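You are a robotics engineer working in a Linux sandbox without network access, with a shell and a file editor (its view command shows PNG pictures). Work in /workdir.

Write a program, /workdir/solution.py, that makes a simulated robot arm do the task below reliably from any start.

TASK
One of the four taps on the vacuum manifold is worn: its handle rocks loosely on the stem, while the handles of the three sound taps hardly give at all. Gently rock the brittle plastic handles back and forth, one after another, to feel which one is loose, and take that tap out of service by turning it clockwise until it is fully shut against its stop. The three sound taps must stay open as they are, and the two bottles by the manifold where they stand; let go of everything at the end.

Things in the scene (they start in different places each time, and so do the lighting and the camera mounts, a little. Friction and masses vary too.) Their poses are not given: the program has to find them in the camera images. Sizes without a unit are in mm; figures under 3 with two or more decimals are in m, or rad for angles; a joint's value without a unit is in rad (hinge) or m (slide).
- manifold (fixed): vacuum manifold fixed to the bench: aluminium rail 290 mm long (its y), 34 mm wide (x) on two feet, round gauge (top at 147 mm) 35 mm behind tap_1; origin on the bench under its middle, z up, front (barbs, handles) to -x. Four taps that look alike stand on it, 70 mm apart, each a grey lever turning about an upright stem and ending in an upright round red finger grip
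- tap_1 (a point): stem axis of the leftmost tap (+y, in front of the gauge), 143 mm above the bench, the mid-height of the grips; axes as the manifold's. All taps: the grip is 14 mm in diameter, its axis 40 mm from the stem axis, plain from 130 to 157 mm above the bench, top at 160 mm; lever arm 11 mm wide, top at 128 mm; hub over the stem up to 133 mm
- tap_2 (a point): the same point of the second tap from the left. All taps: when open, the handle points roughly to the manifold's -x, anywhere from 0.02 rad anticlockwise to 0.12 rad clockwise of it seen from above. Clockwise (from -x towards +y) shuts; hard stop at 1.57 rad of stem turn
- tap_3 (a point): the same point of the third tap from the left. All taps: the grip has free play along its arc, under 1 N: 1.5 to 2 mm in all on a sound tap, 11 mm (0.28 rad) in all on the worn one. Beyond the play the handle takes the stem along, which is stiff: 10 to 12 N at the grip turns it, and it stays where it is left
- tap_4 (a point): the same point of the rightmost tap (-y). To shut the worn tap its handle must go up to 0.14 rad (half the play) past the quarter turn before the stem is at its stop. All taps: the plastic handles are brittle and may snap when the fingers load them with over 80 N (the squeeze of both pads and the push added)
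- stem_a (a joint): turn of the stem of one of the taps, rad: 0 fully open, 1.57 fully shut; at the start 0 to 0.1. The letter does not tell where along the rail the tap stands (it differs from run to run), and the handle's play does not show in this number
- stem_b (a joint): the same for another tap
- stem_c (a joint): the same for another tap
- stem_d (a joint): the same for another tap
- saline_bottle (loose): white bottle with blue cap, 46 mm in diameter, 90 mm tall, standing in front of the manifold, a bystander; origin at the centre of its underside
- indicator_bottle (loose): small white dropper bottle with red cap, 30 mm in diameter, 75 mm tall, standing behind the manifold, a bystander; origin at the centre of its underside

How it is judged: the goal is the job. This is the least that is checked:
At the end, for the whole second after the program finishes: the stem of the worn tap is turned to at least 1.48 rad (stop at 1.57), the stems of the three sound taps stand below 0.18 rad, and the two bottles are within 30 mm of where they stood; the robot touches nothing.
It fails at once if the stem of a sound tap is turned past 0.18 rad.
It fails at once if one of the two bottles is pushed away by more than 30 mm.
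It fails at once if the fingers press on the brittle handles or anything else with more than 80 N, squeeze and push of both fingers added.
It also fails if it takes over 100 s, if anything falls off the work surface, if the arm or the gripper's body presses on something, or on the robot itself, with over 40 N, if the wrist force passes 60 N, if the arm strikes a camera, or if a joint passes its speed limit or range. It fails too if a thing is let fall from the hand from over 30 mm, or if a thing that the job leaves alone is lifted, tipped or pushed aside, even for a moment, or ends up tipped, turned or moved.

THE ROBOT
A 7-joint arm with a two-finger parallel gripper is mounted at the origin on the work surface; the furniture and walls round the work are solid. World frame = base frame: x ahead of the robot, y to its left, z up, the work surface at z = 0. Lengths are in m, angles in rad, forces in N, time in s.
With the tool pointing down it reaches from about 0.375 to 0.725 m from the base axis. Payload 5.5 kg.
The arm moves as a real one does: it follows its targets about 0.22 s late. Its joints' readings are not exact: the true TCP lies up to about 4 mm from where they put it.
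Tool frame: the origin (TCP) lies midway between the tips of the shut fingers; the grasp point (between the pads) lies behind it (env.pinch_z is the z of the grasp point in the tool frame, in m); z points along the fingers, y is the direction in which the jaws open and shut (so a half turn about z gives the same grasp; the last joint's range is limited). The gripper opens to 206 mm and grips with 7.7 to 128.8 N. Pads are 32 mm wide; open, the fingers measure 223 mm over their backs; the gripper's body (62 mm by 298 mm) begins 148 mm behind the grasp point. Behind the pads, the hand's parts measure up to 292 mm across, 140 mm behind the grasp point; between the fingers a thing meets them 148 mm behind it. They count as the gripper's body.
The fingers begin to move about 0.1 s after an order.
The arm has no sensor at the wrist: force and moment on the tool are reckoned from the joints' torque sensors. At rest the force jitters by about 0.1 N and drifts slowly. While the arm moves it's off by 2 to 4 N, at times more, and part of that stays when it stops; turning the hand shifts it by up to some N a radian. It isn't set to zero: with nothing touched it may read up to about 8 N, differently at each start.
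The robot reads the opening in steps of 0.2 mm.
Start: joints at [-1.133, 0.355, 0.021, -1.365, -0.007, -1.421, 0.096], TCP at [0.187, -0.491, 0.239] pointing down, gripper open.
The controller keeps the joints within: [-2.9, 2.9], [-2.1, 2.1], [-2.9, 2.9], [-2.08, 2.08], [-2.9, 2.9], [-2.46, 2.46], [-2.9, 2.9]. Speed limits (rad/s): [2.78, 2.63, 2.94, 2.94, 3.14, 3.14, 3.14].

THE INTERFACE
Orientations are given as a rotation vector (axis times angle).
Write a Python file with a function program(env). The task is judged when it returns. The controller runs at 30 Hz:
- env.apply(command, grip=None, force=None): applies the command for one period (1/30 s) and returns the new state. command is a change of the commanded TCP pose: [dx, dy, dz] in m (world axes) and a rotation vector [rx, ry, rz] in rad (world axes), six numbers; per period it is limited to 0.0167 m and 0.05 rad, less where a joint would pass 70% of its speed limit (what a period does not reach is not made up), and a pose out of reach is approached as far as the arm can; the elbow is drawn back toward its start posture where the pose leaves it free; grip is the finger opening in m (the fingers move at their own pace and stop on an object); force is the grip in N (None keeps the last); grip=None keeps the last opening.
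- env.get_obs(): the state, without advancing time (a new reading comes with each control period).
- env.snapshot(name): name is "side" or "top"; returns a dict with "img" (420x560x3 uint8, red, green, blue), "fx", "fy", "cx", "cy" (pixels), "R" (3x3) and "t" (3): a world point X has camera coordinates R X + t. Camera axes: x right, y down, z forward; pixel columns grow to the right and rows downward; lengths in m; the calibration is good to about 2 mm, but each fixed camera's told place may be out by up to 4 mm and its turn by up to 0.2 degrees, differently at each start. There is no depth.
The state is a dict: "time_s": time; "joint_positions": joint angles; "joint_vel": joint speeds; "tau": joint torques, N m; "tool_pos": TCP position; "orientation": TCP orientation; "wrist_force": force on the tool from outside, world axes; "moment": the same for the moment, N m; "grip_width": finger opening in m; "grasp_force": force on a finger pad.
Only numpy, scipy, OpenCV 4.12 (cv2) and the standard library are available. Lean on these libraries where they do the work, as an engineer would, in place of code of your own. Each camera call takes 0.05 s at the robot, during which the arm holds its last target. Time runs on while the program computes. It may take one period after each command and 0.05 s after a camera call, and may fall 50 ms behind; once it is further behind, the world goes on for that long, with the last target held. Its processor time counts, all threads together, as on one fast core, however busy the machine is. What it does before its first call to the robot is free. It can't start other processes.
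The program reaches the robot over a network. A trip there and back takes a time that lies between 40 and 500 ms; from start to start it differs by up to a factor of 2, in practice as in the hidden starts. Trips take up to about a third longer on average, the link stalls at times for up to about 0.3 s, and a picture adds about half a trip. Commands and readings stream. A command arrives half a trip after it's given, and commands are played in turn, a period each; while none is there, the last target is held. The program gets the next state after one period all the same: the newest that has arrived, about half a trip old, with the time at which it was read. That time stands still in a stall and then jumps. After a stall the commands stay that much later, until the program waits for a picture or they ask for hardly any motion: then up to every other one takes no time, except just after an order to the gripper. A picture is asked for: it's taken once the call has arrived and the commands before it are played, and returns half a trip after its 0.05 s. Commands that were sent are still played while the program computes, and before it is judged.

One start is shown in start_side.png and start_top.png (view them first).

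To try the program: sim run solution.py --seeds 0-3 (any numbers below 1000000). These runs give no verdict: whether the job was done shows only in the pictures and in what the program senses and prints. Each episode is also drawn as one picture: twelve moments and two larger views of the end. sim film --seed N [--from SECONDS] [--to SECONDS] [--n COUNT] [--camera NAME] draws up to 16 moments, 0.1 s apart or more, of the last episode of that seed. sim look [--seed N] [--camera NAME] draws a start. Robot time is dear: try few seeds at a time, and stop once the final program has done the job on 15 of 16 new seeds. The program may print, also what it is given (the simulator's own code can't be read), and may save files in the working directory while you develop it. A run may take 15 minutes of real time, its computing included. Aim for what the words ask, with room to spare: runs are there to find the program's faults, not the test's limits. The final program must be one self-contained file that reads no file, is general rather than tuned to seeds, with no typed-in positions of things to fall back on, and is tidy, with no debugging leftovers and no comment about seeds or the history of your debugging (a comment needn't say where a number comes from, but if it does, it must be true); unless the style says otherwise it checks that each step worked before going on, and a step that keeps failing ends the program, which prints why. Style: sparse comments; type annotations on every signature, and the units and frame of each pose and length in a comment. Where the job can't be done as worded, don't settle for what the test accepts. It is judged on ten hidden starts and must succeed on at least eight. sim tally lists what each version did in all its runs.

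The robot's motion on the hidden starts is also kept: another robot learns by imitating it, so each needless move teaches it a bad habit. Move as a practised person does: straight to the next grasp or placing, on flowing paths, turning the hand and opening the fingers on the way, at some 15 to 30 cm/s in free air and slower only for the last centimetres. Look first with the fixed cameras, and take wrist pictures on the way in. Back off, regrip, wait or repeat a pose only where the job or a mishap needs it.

View /workdir/start_side.png

View /workdir/start_top.png

```bash
cd /workdir; ls -la; sim --help; sim run --help; sim look --help; sim film --help; python3 -c "import matplotlib; print(matplotlib.__version__)"; nproc
```

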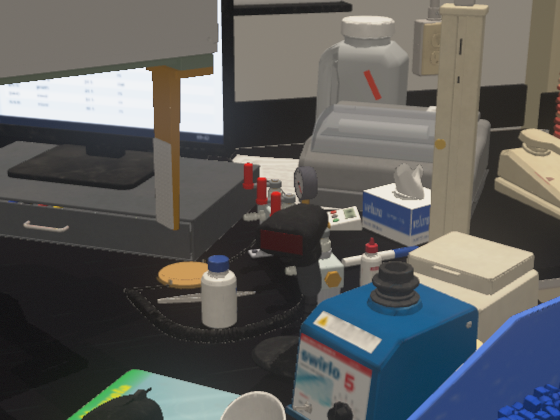

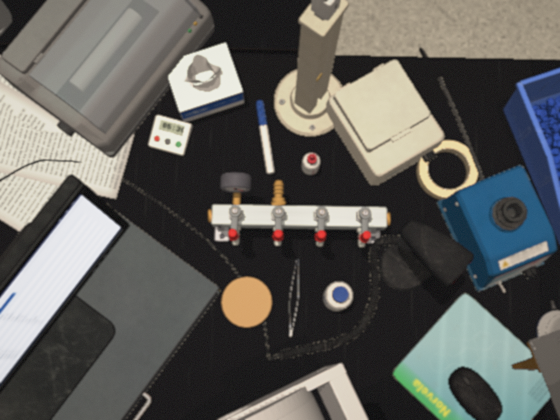

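```text
total 644
drwxr-xr-x  3 agent agent   4096 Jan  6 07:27 .
drwxr-xr-x 23 root  root    4096 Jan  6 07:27 ..
drwxr-xr-x  2 agent agent   4096 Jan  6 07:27 pics
-rw-r--r--  1 agent agent 275274 Jan  1  1970 start_side.png
-rw-r--r--  1 agent agent 365322 Jan  1  1970 start_top.png
usage: sim [-h] {run,look,film,tally} ...

positional arguments:
  {run,look,film,tally}

options:
  -h, --help            show this help message and exit
usage: sim run [-h] [--seeds SEEDS] [--film] program

positional arguments:
  program

options:
  -h, --help     show this help message and exit
  --seeds SEEDS
  --film
usage: sim look [-h] [--seed SEED] [--camera CAMERA]

options:
  -h, --help       show this help message and exit
  --seed SEED
  --camera CAMERA
usage: sim film [-h] [--seed SEED] [--from START] [--to STOP] [--n N]
                [--camera CAMERA]

options:
  -h, --help       show this help message and exit
  --seed SEED
  --from START
  --to STOP
  --n N
  --camera CAMERA
4
Traceback (most recent call last):
  File "<string>", line 1, in <module>
    import matplotlib; print(matplotlib.__version__)
    ^^^^^^^^^^^^^^^^^
ModuleNotFoundError: No module named 'matplotlib'
```

```bash
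cd /workdir; for s in 0 1 2 3 4 5; do sim look --seed $s; done; ls pics; sim tally
```

```text
picture: /workdir/pics/look_1.png
picture: /workdir/pics/look_2.png
picture: /workdir/pics/look_3.png
picture: /workdir/pics/look_4.png
picture: /workdir/pics/look_5.png
picture: /workdir/pics/look_6.png
look_1.png
look_2.png
look_3.png
look_4.png
look_5.png
look_6.png
no runs yet
```

View /workdir/pics/look_1.png

View /workdir/pics/look_2.png

View /workdir/pics/look_3.png

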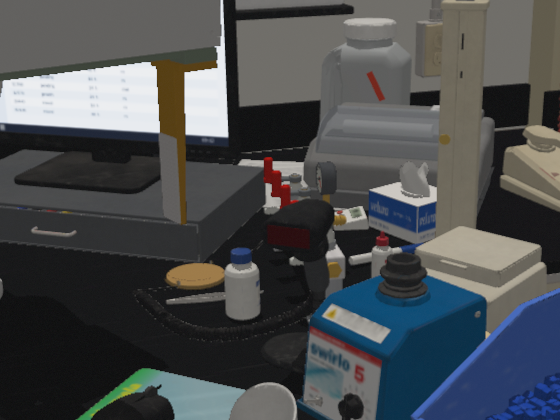

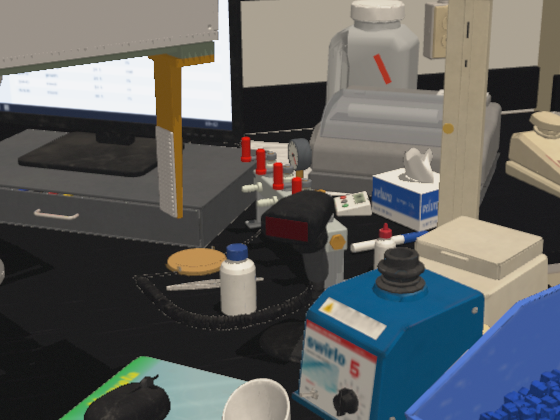

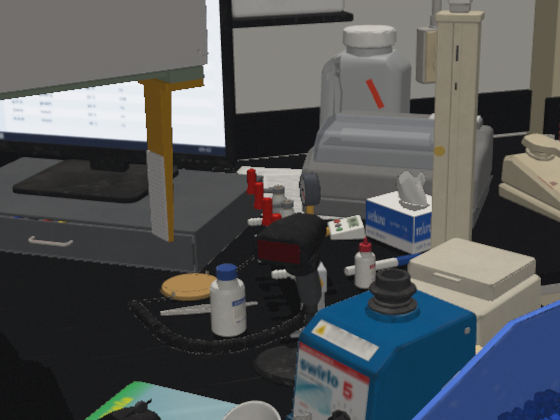

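```bash
cd /workdir; mkdir -p data; cat > probe.py <<'E'
import numpy as np, pickle, time, os
def program(env):
    o=env.get_obs()
    d={'obs':o}
    for n in ('top','side'):
        d[n]=env.snapshot(n)
    k=len(os.listdir('data'))
    pickle.dump(d,open(f'data/p{k}_{int(abs(o["wrist_force"][0])*1e4)}.pkl','wb'))
    np.set_printoptions(precision=4,suppress=True)
    print(o, env.pinch_z, [a for a in dir(env) if not a.startswith('_')])
    for n in ('top','side'):
        s=d[n]; print(n,s['fx'],s['fy'],s['cx'],s['cy'],s['R'],-np.array(s['R']).T@s['t'])
    print(env.get_obs()['time_s'])
E
sim run probe.py --seeds 0-3; ls data pics; for s in 4 5 6 7 8 9 10 11 12 13 14 15; do sim look --seed $s --camera top; done
```

```text
seed 0: ran (1.62 s)
  peaks (forces smoothed over 0.04 s; joint_speed as a share of its limit): {'wrist_N': 0.09, 'joint_speed': 0.0}
  printed:
    {'time_s': 0.0, 'joint_positions': array([-1.1325,  0.3552,  0.0213, -1.3659, -0.0073, -1.4215,  0.0955]), 'joint_vel': array([-0.0021, -0.0009, -0.0018,  0.0002,  0.0011,  0.0029,  0.0003]), 'tau': array([ -1.6731, -66.6581,  -5.228 ,  30.8564,  -3.3469,   0.5057,
             0.1211]), 'tool_pos': array([ 0.1867, -0.4903,  0.2381]), 'orientation': array([-2.5862,  1.7826,  0.0012]), 'wrist_force': array([ 2.2111,  2.5022, -4.0798]), 'moment': array([ 0.4082, -0.1861,  0.1059]), 'grasp_force': 0.0, 'grip_width': 0.205668} -0.0115 ['MotionError', 'apply', 'get_obs', 'pinch_z', 'snapshot']
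    top 800.4131353761499 800.4131353761499 271.2993438846811 213.48826778940463 [[ 0.004  -1.      0.0023]
     [-0.9873 -0.0044 -0.1589]
     [ 0.1589 -0.0017 -0.9873]] [ 0.315  -0.0717  1.4053]
    side 923.4963732799334 923.4963732799334 288.20118557609777 205.814128989213 [[ 0.9551 -0.2957 -0.0206]
     [-0.1125 -0.2973 -0.9481]
     [ 0.2742  0.9078 -0.3172]] [ 0.149  -1.2892  0.5265]
    0.2667
seed 1: ran (1.69 s)
  peaks (forces smoothed over 0.04 s; joint_speed as a share of its limit): {'wrist_N': 0.09, 'joint_speed': 0.0}
  printed:
    {'time_s': 0.0, 'joint_positions': array([-1.1325,  0.3552,  0.0213, -1.3659, -0.0073, -1.4215,  0.0955]), 'joint_vel': array([-0.0018, -0.0002,  0.0021,  0.002 ,  0.0014,  0.0013,  0.0009]), 'tau': array([  0.7511, -65.617 ,  -3.4093,  28.3876,  -1.8586,  -0.6336,
            -0.0173]), 'tool_pos': array([ 0.1867, -0.4903,  0.2381]), 'orientation': array([-2.5862,  1.7826,  0.0012]), 'wrist_force': array([-0.1102, -3.6315, -1.0856]), 'moment': array([-0.0005,  0.0017, -0.0268]), 'grasp_force': 0.0, 'grip_width': 0.205668} -0.0115 ['MotionError', 'apply', 'get_obs', 'pinch_z', 'snapshot']
    top 800.4131353761499 800.4131353761499 271.2993438846811 213.48826778940463 [[-0.0192 -0.9998  0.0054]
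     [-0.9907  0.0183 -0.1345]
     [ 0.1344 -0.0079 -0.9909]] [ 0.3173 -0.0832  1.4024]
    side 923.4963732799334 923.4963732799334 288.20118557609777 205.814128989213 [[ 0.9593 -0.2821 -0.0097]
     [-0.107  -0.3319 -0.9372]
     [ 0.2612  0.9001 -0.3486]] [ 0.1665 -1.284   0.5494]
    0.325
seed 2: ran (1.78 s)
  peaks (forces smoothed over 0.04 s; joint_speed as a share of its limit): {'wrist_N': 0.09, 'joint_speed': 0.0}
  printed:
    {'time_s': 0.0, 'joint_positions': array([-1.1325,  0.3552,  0.0213, -1.3659, -0.0073, -1.4215,  0.0955]), 'joint_vel': array([ 0.0013,  0.0007,  0.0011, -0.0013,  0.0011,  0.0002,  0.0002]), 'tau': array([  0.1207, -66.4796,  -3.8946,  30.0513,  -2.6304,  -0.1168,
             0.0212]), 'tool_pos': array([ 0.1867, -0.4903,  0.2381]), 'orientation': array([-2.5862,  1.7826,  0.0012]), 'wrist_force': array([-0.1809, -0.3594, -3.8327]), 'moment': array([ 0.0907, -0.2864,  0.0208]), 'grasp_force': 0.0, 'grip_width': 0.205668} -0.0115 ['MotionError', 'apply', 'get_obs', 'pinch_z', 'snapshot']
    top 800.4131353761499 800.4131353761499 271.2993438846811 213.48826778940463 [[-0.0288 -0.9996 -0.0068]
     [-0.9877  0.0295 -0.1536]
     [ 0.1537  0.0023 -0.9881]] [ 0.3018 -0.0897  1.4291]
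    side 923.4963732799334 923.4963732799334 288.20118557609777 205.814128989213 [[ 0.9588 -0.2836 -0.0177]
     [-0.1056 -0.2981 -0.9487]
     [ 0.2638  0.9114 -0.3157]] [ 0.171  -1.2903  0.5441]
    0.4333
seed 3: ran (1.69 s)
  peaks (forces smoothed over 0.04 s; joint_speed as a share of its limit): {'wrist_N': 0.09, 'joint_speed': 0.0}
  printed:
    {'time_s': 0.0, 'joint_positions': array([-1.1325,  0.3552,  0.0213, -1.3659, -0.0073, -1.4215,  0.0955]), 'joint_vel': array([ 0.0002,  0.0011, -0.0005, -0.0008,  0.0001, -0.0015, -0.    ]), 'tau': array([ -0.9857, -63.4645,  -4.4322,  28.0783,  -2.4625,  -0.071 ,
             0.0825]), 'tool_pos': array([ 0.1867, -0.4903,  0.2381]), 'orientation': array([-2.5862,  1.7826,  0.0012]), 'wrist_force': array([1.5599, 0.8204, 1.7604]), 'moment': array([-0.0211, -0.1128,  0.0638]), 'grasp_force': 0.0, 'grip_width': 0.205668} -0.0115 ['MotionError', 'apply', 'get_obs', 'pinch_z', 'snapshot']
    top 800.4131353761499 800.4131353761499 271.2993438846811 213.48826778940463 [[-0.0125 -0.9999 -0.0056]
     [-0.9898  0.0131 -0.1416]
     [ 0.1417  0.0038 -0.9899]] [ 0.3173 -0.0903  1.4244]
    side 923.4963732799334 923.4963732799334 288.20118557609777 205.814128989213 [[ 0.9587 -0.2832  0.0275]
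     [-0.0693 -0.326  -0.9428]
     [ 0.2759  0.902  -0.3321]] [ 0.1486 -1.2937  0.5405]
    0.3333
4 run
data:
p0_1101.pkl
p1_15598.pkl
p2_22111.pkl
p3_1809.pkl

pics:
look_1.png
look_2.png
look_3.png
look_4.png
look_5.png
look_6.png
picture: /workdir/pics/look_7.png
picture: /workdir/pics/look_8.png
picture: /workdir/pics/look_9.png
picture: /workdir/pics/look_10.png
picture: /workdir/pics/look_11.png
picture: /workdir/pics/look_12.png
picture: /workdir/pics/look_13.png
picture: /workdir/pics/look_14.png
picture: /workdir/pics/look_15.png
picture: /workdir/pics/look_16.png
picture: /workdir/pics/look_17.png
picture: /workdir/pics/look_18.png
```

```bash
cd /workdir; cat > v.py <<'E'
import cv2,numpy as np,glob,pickle
ims=[cv2.imread(f'pics/look_{i}.png') for i in range(7,19)]
print(ims[0].shape)
c=[cv2.resize(i[130:350,160:440],None,fx=1.7,fy=1.7,interpolation=cv2.INTER_CUBIC) for i in ims]
cv2.imwrite('m.png',np.vstack([np.hstack(c[i:i+4]) for i in (0,4,8)]))
c=[]
for f in sorted(glob.glob('data/p*.pkl')):
    d=pickle.load(open(f,'rb'))
    c.append(np.hstack([cv2.resize(d['top']['img'][160:280,190:420,::-1],None,fx=4,fy=4,interpolation=cv2.INTER_CUBIC),cv2.resize(d['side']['img'][125:245,210:380,::-1],None,fx=4,fy=4,interpolation=cv2.INTER_CUBIC)]))
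cv2.imwrite('m2.png',np.vstack(c))
E
python3 v.py
```

View /workdir/m.png

View /workdir/m2.png

```text
(420, 560, 3)
```

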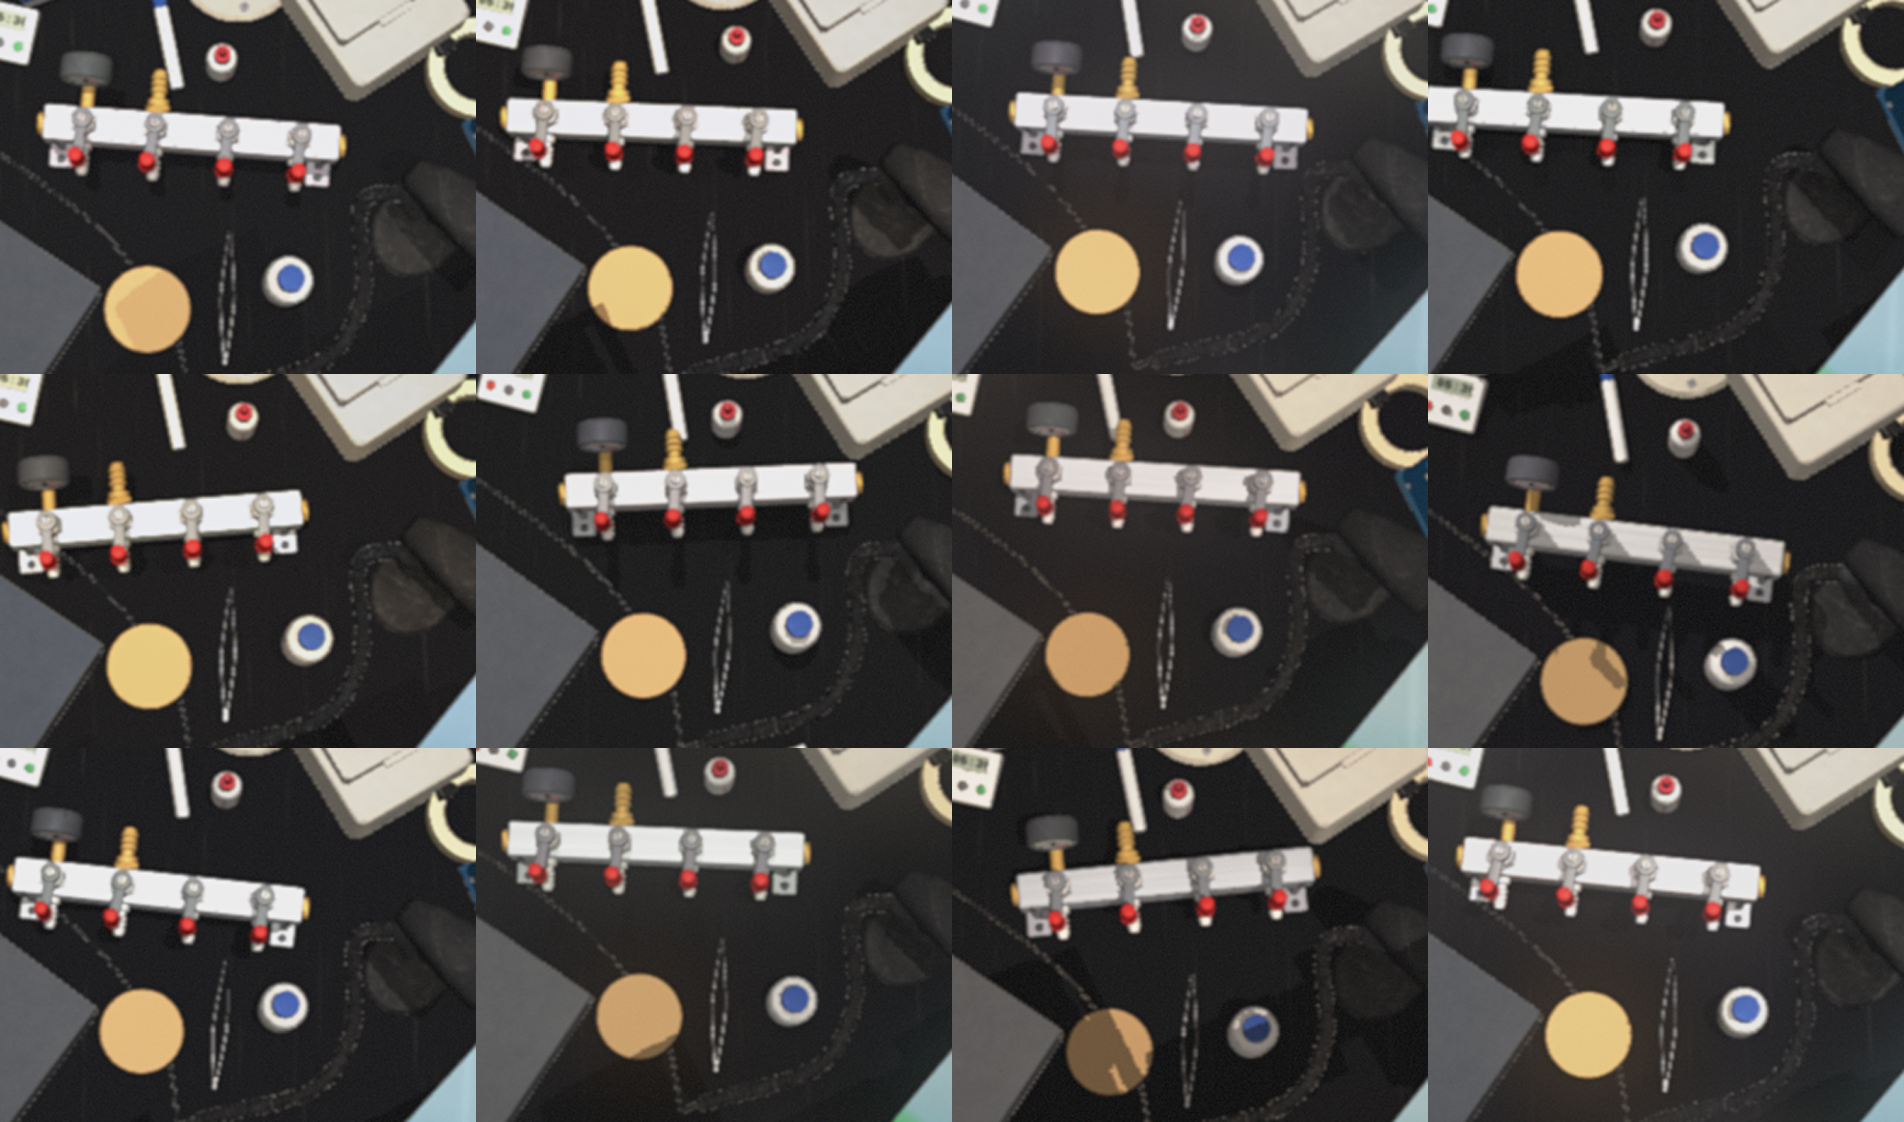

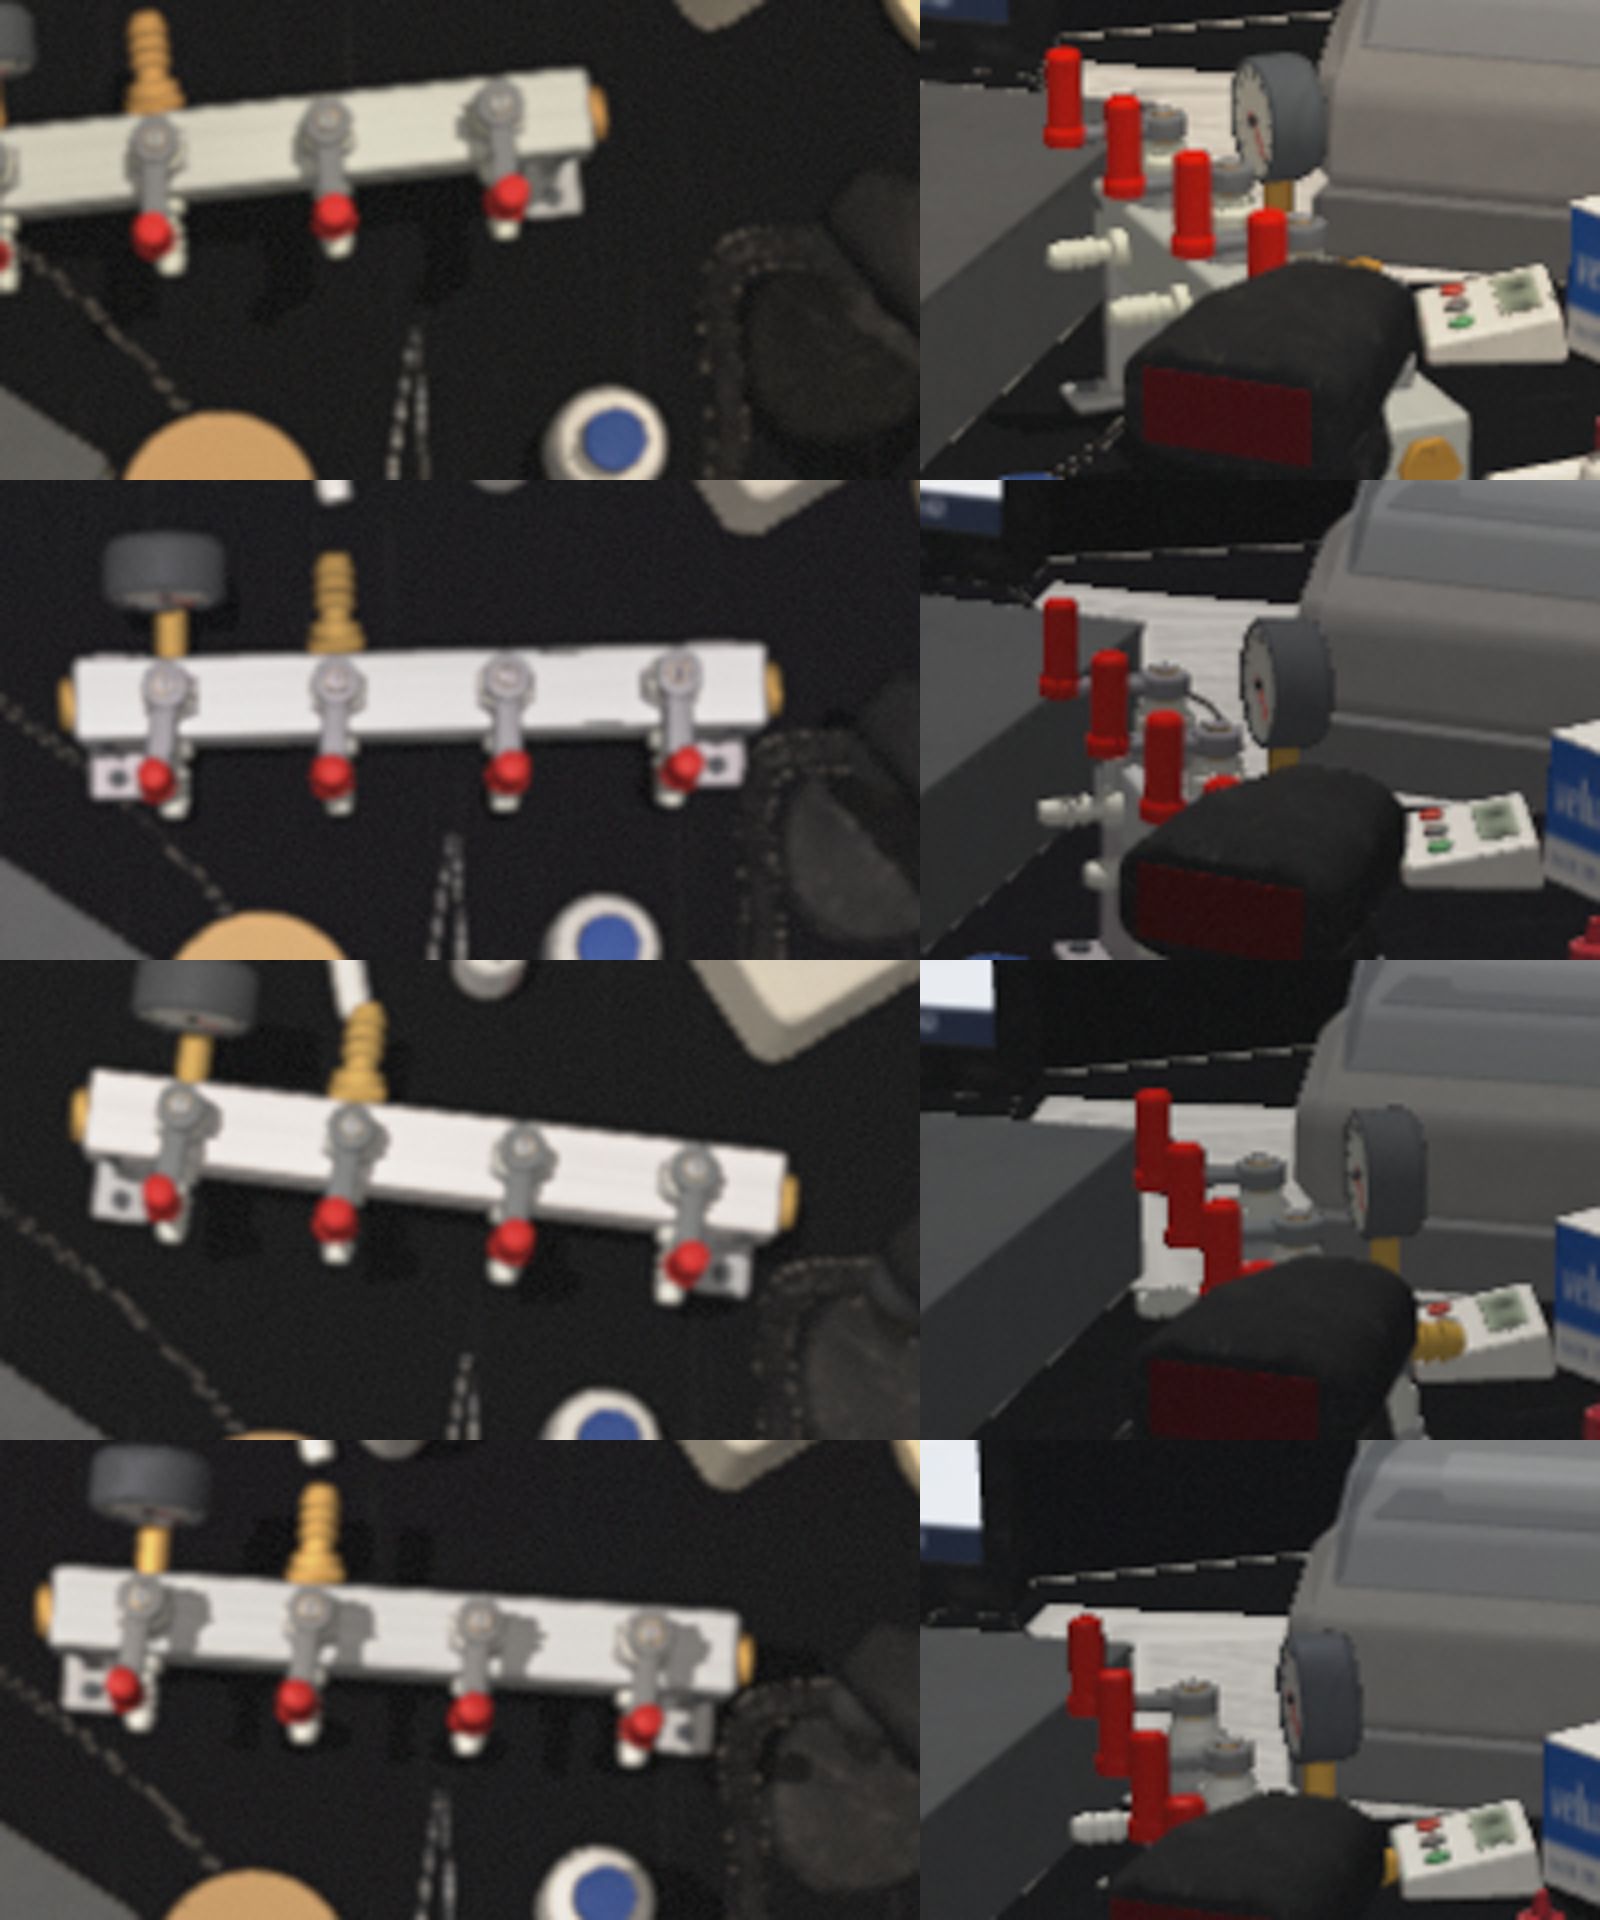

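```bash
cd /workdir; cat > v.py <<'E'
import cv2,numpy as np,glob,pickle
d=pickle.load(open('data/p2_22111.pkl','rb'))
for n in ('top','side'):
    im=d[n]['img'][...,::-1].astype(float)/255
    im=cv2.resize((im**0.6*255).astype(np.uint8),None,fx=3,fy=3,interpolation=cv2.INTER_CUBIC)
    cv2.imwrite(n+'.png',im)
E
python3 v.py
```

View /workdir/top.png

View /workdir/side.png

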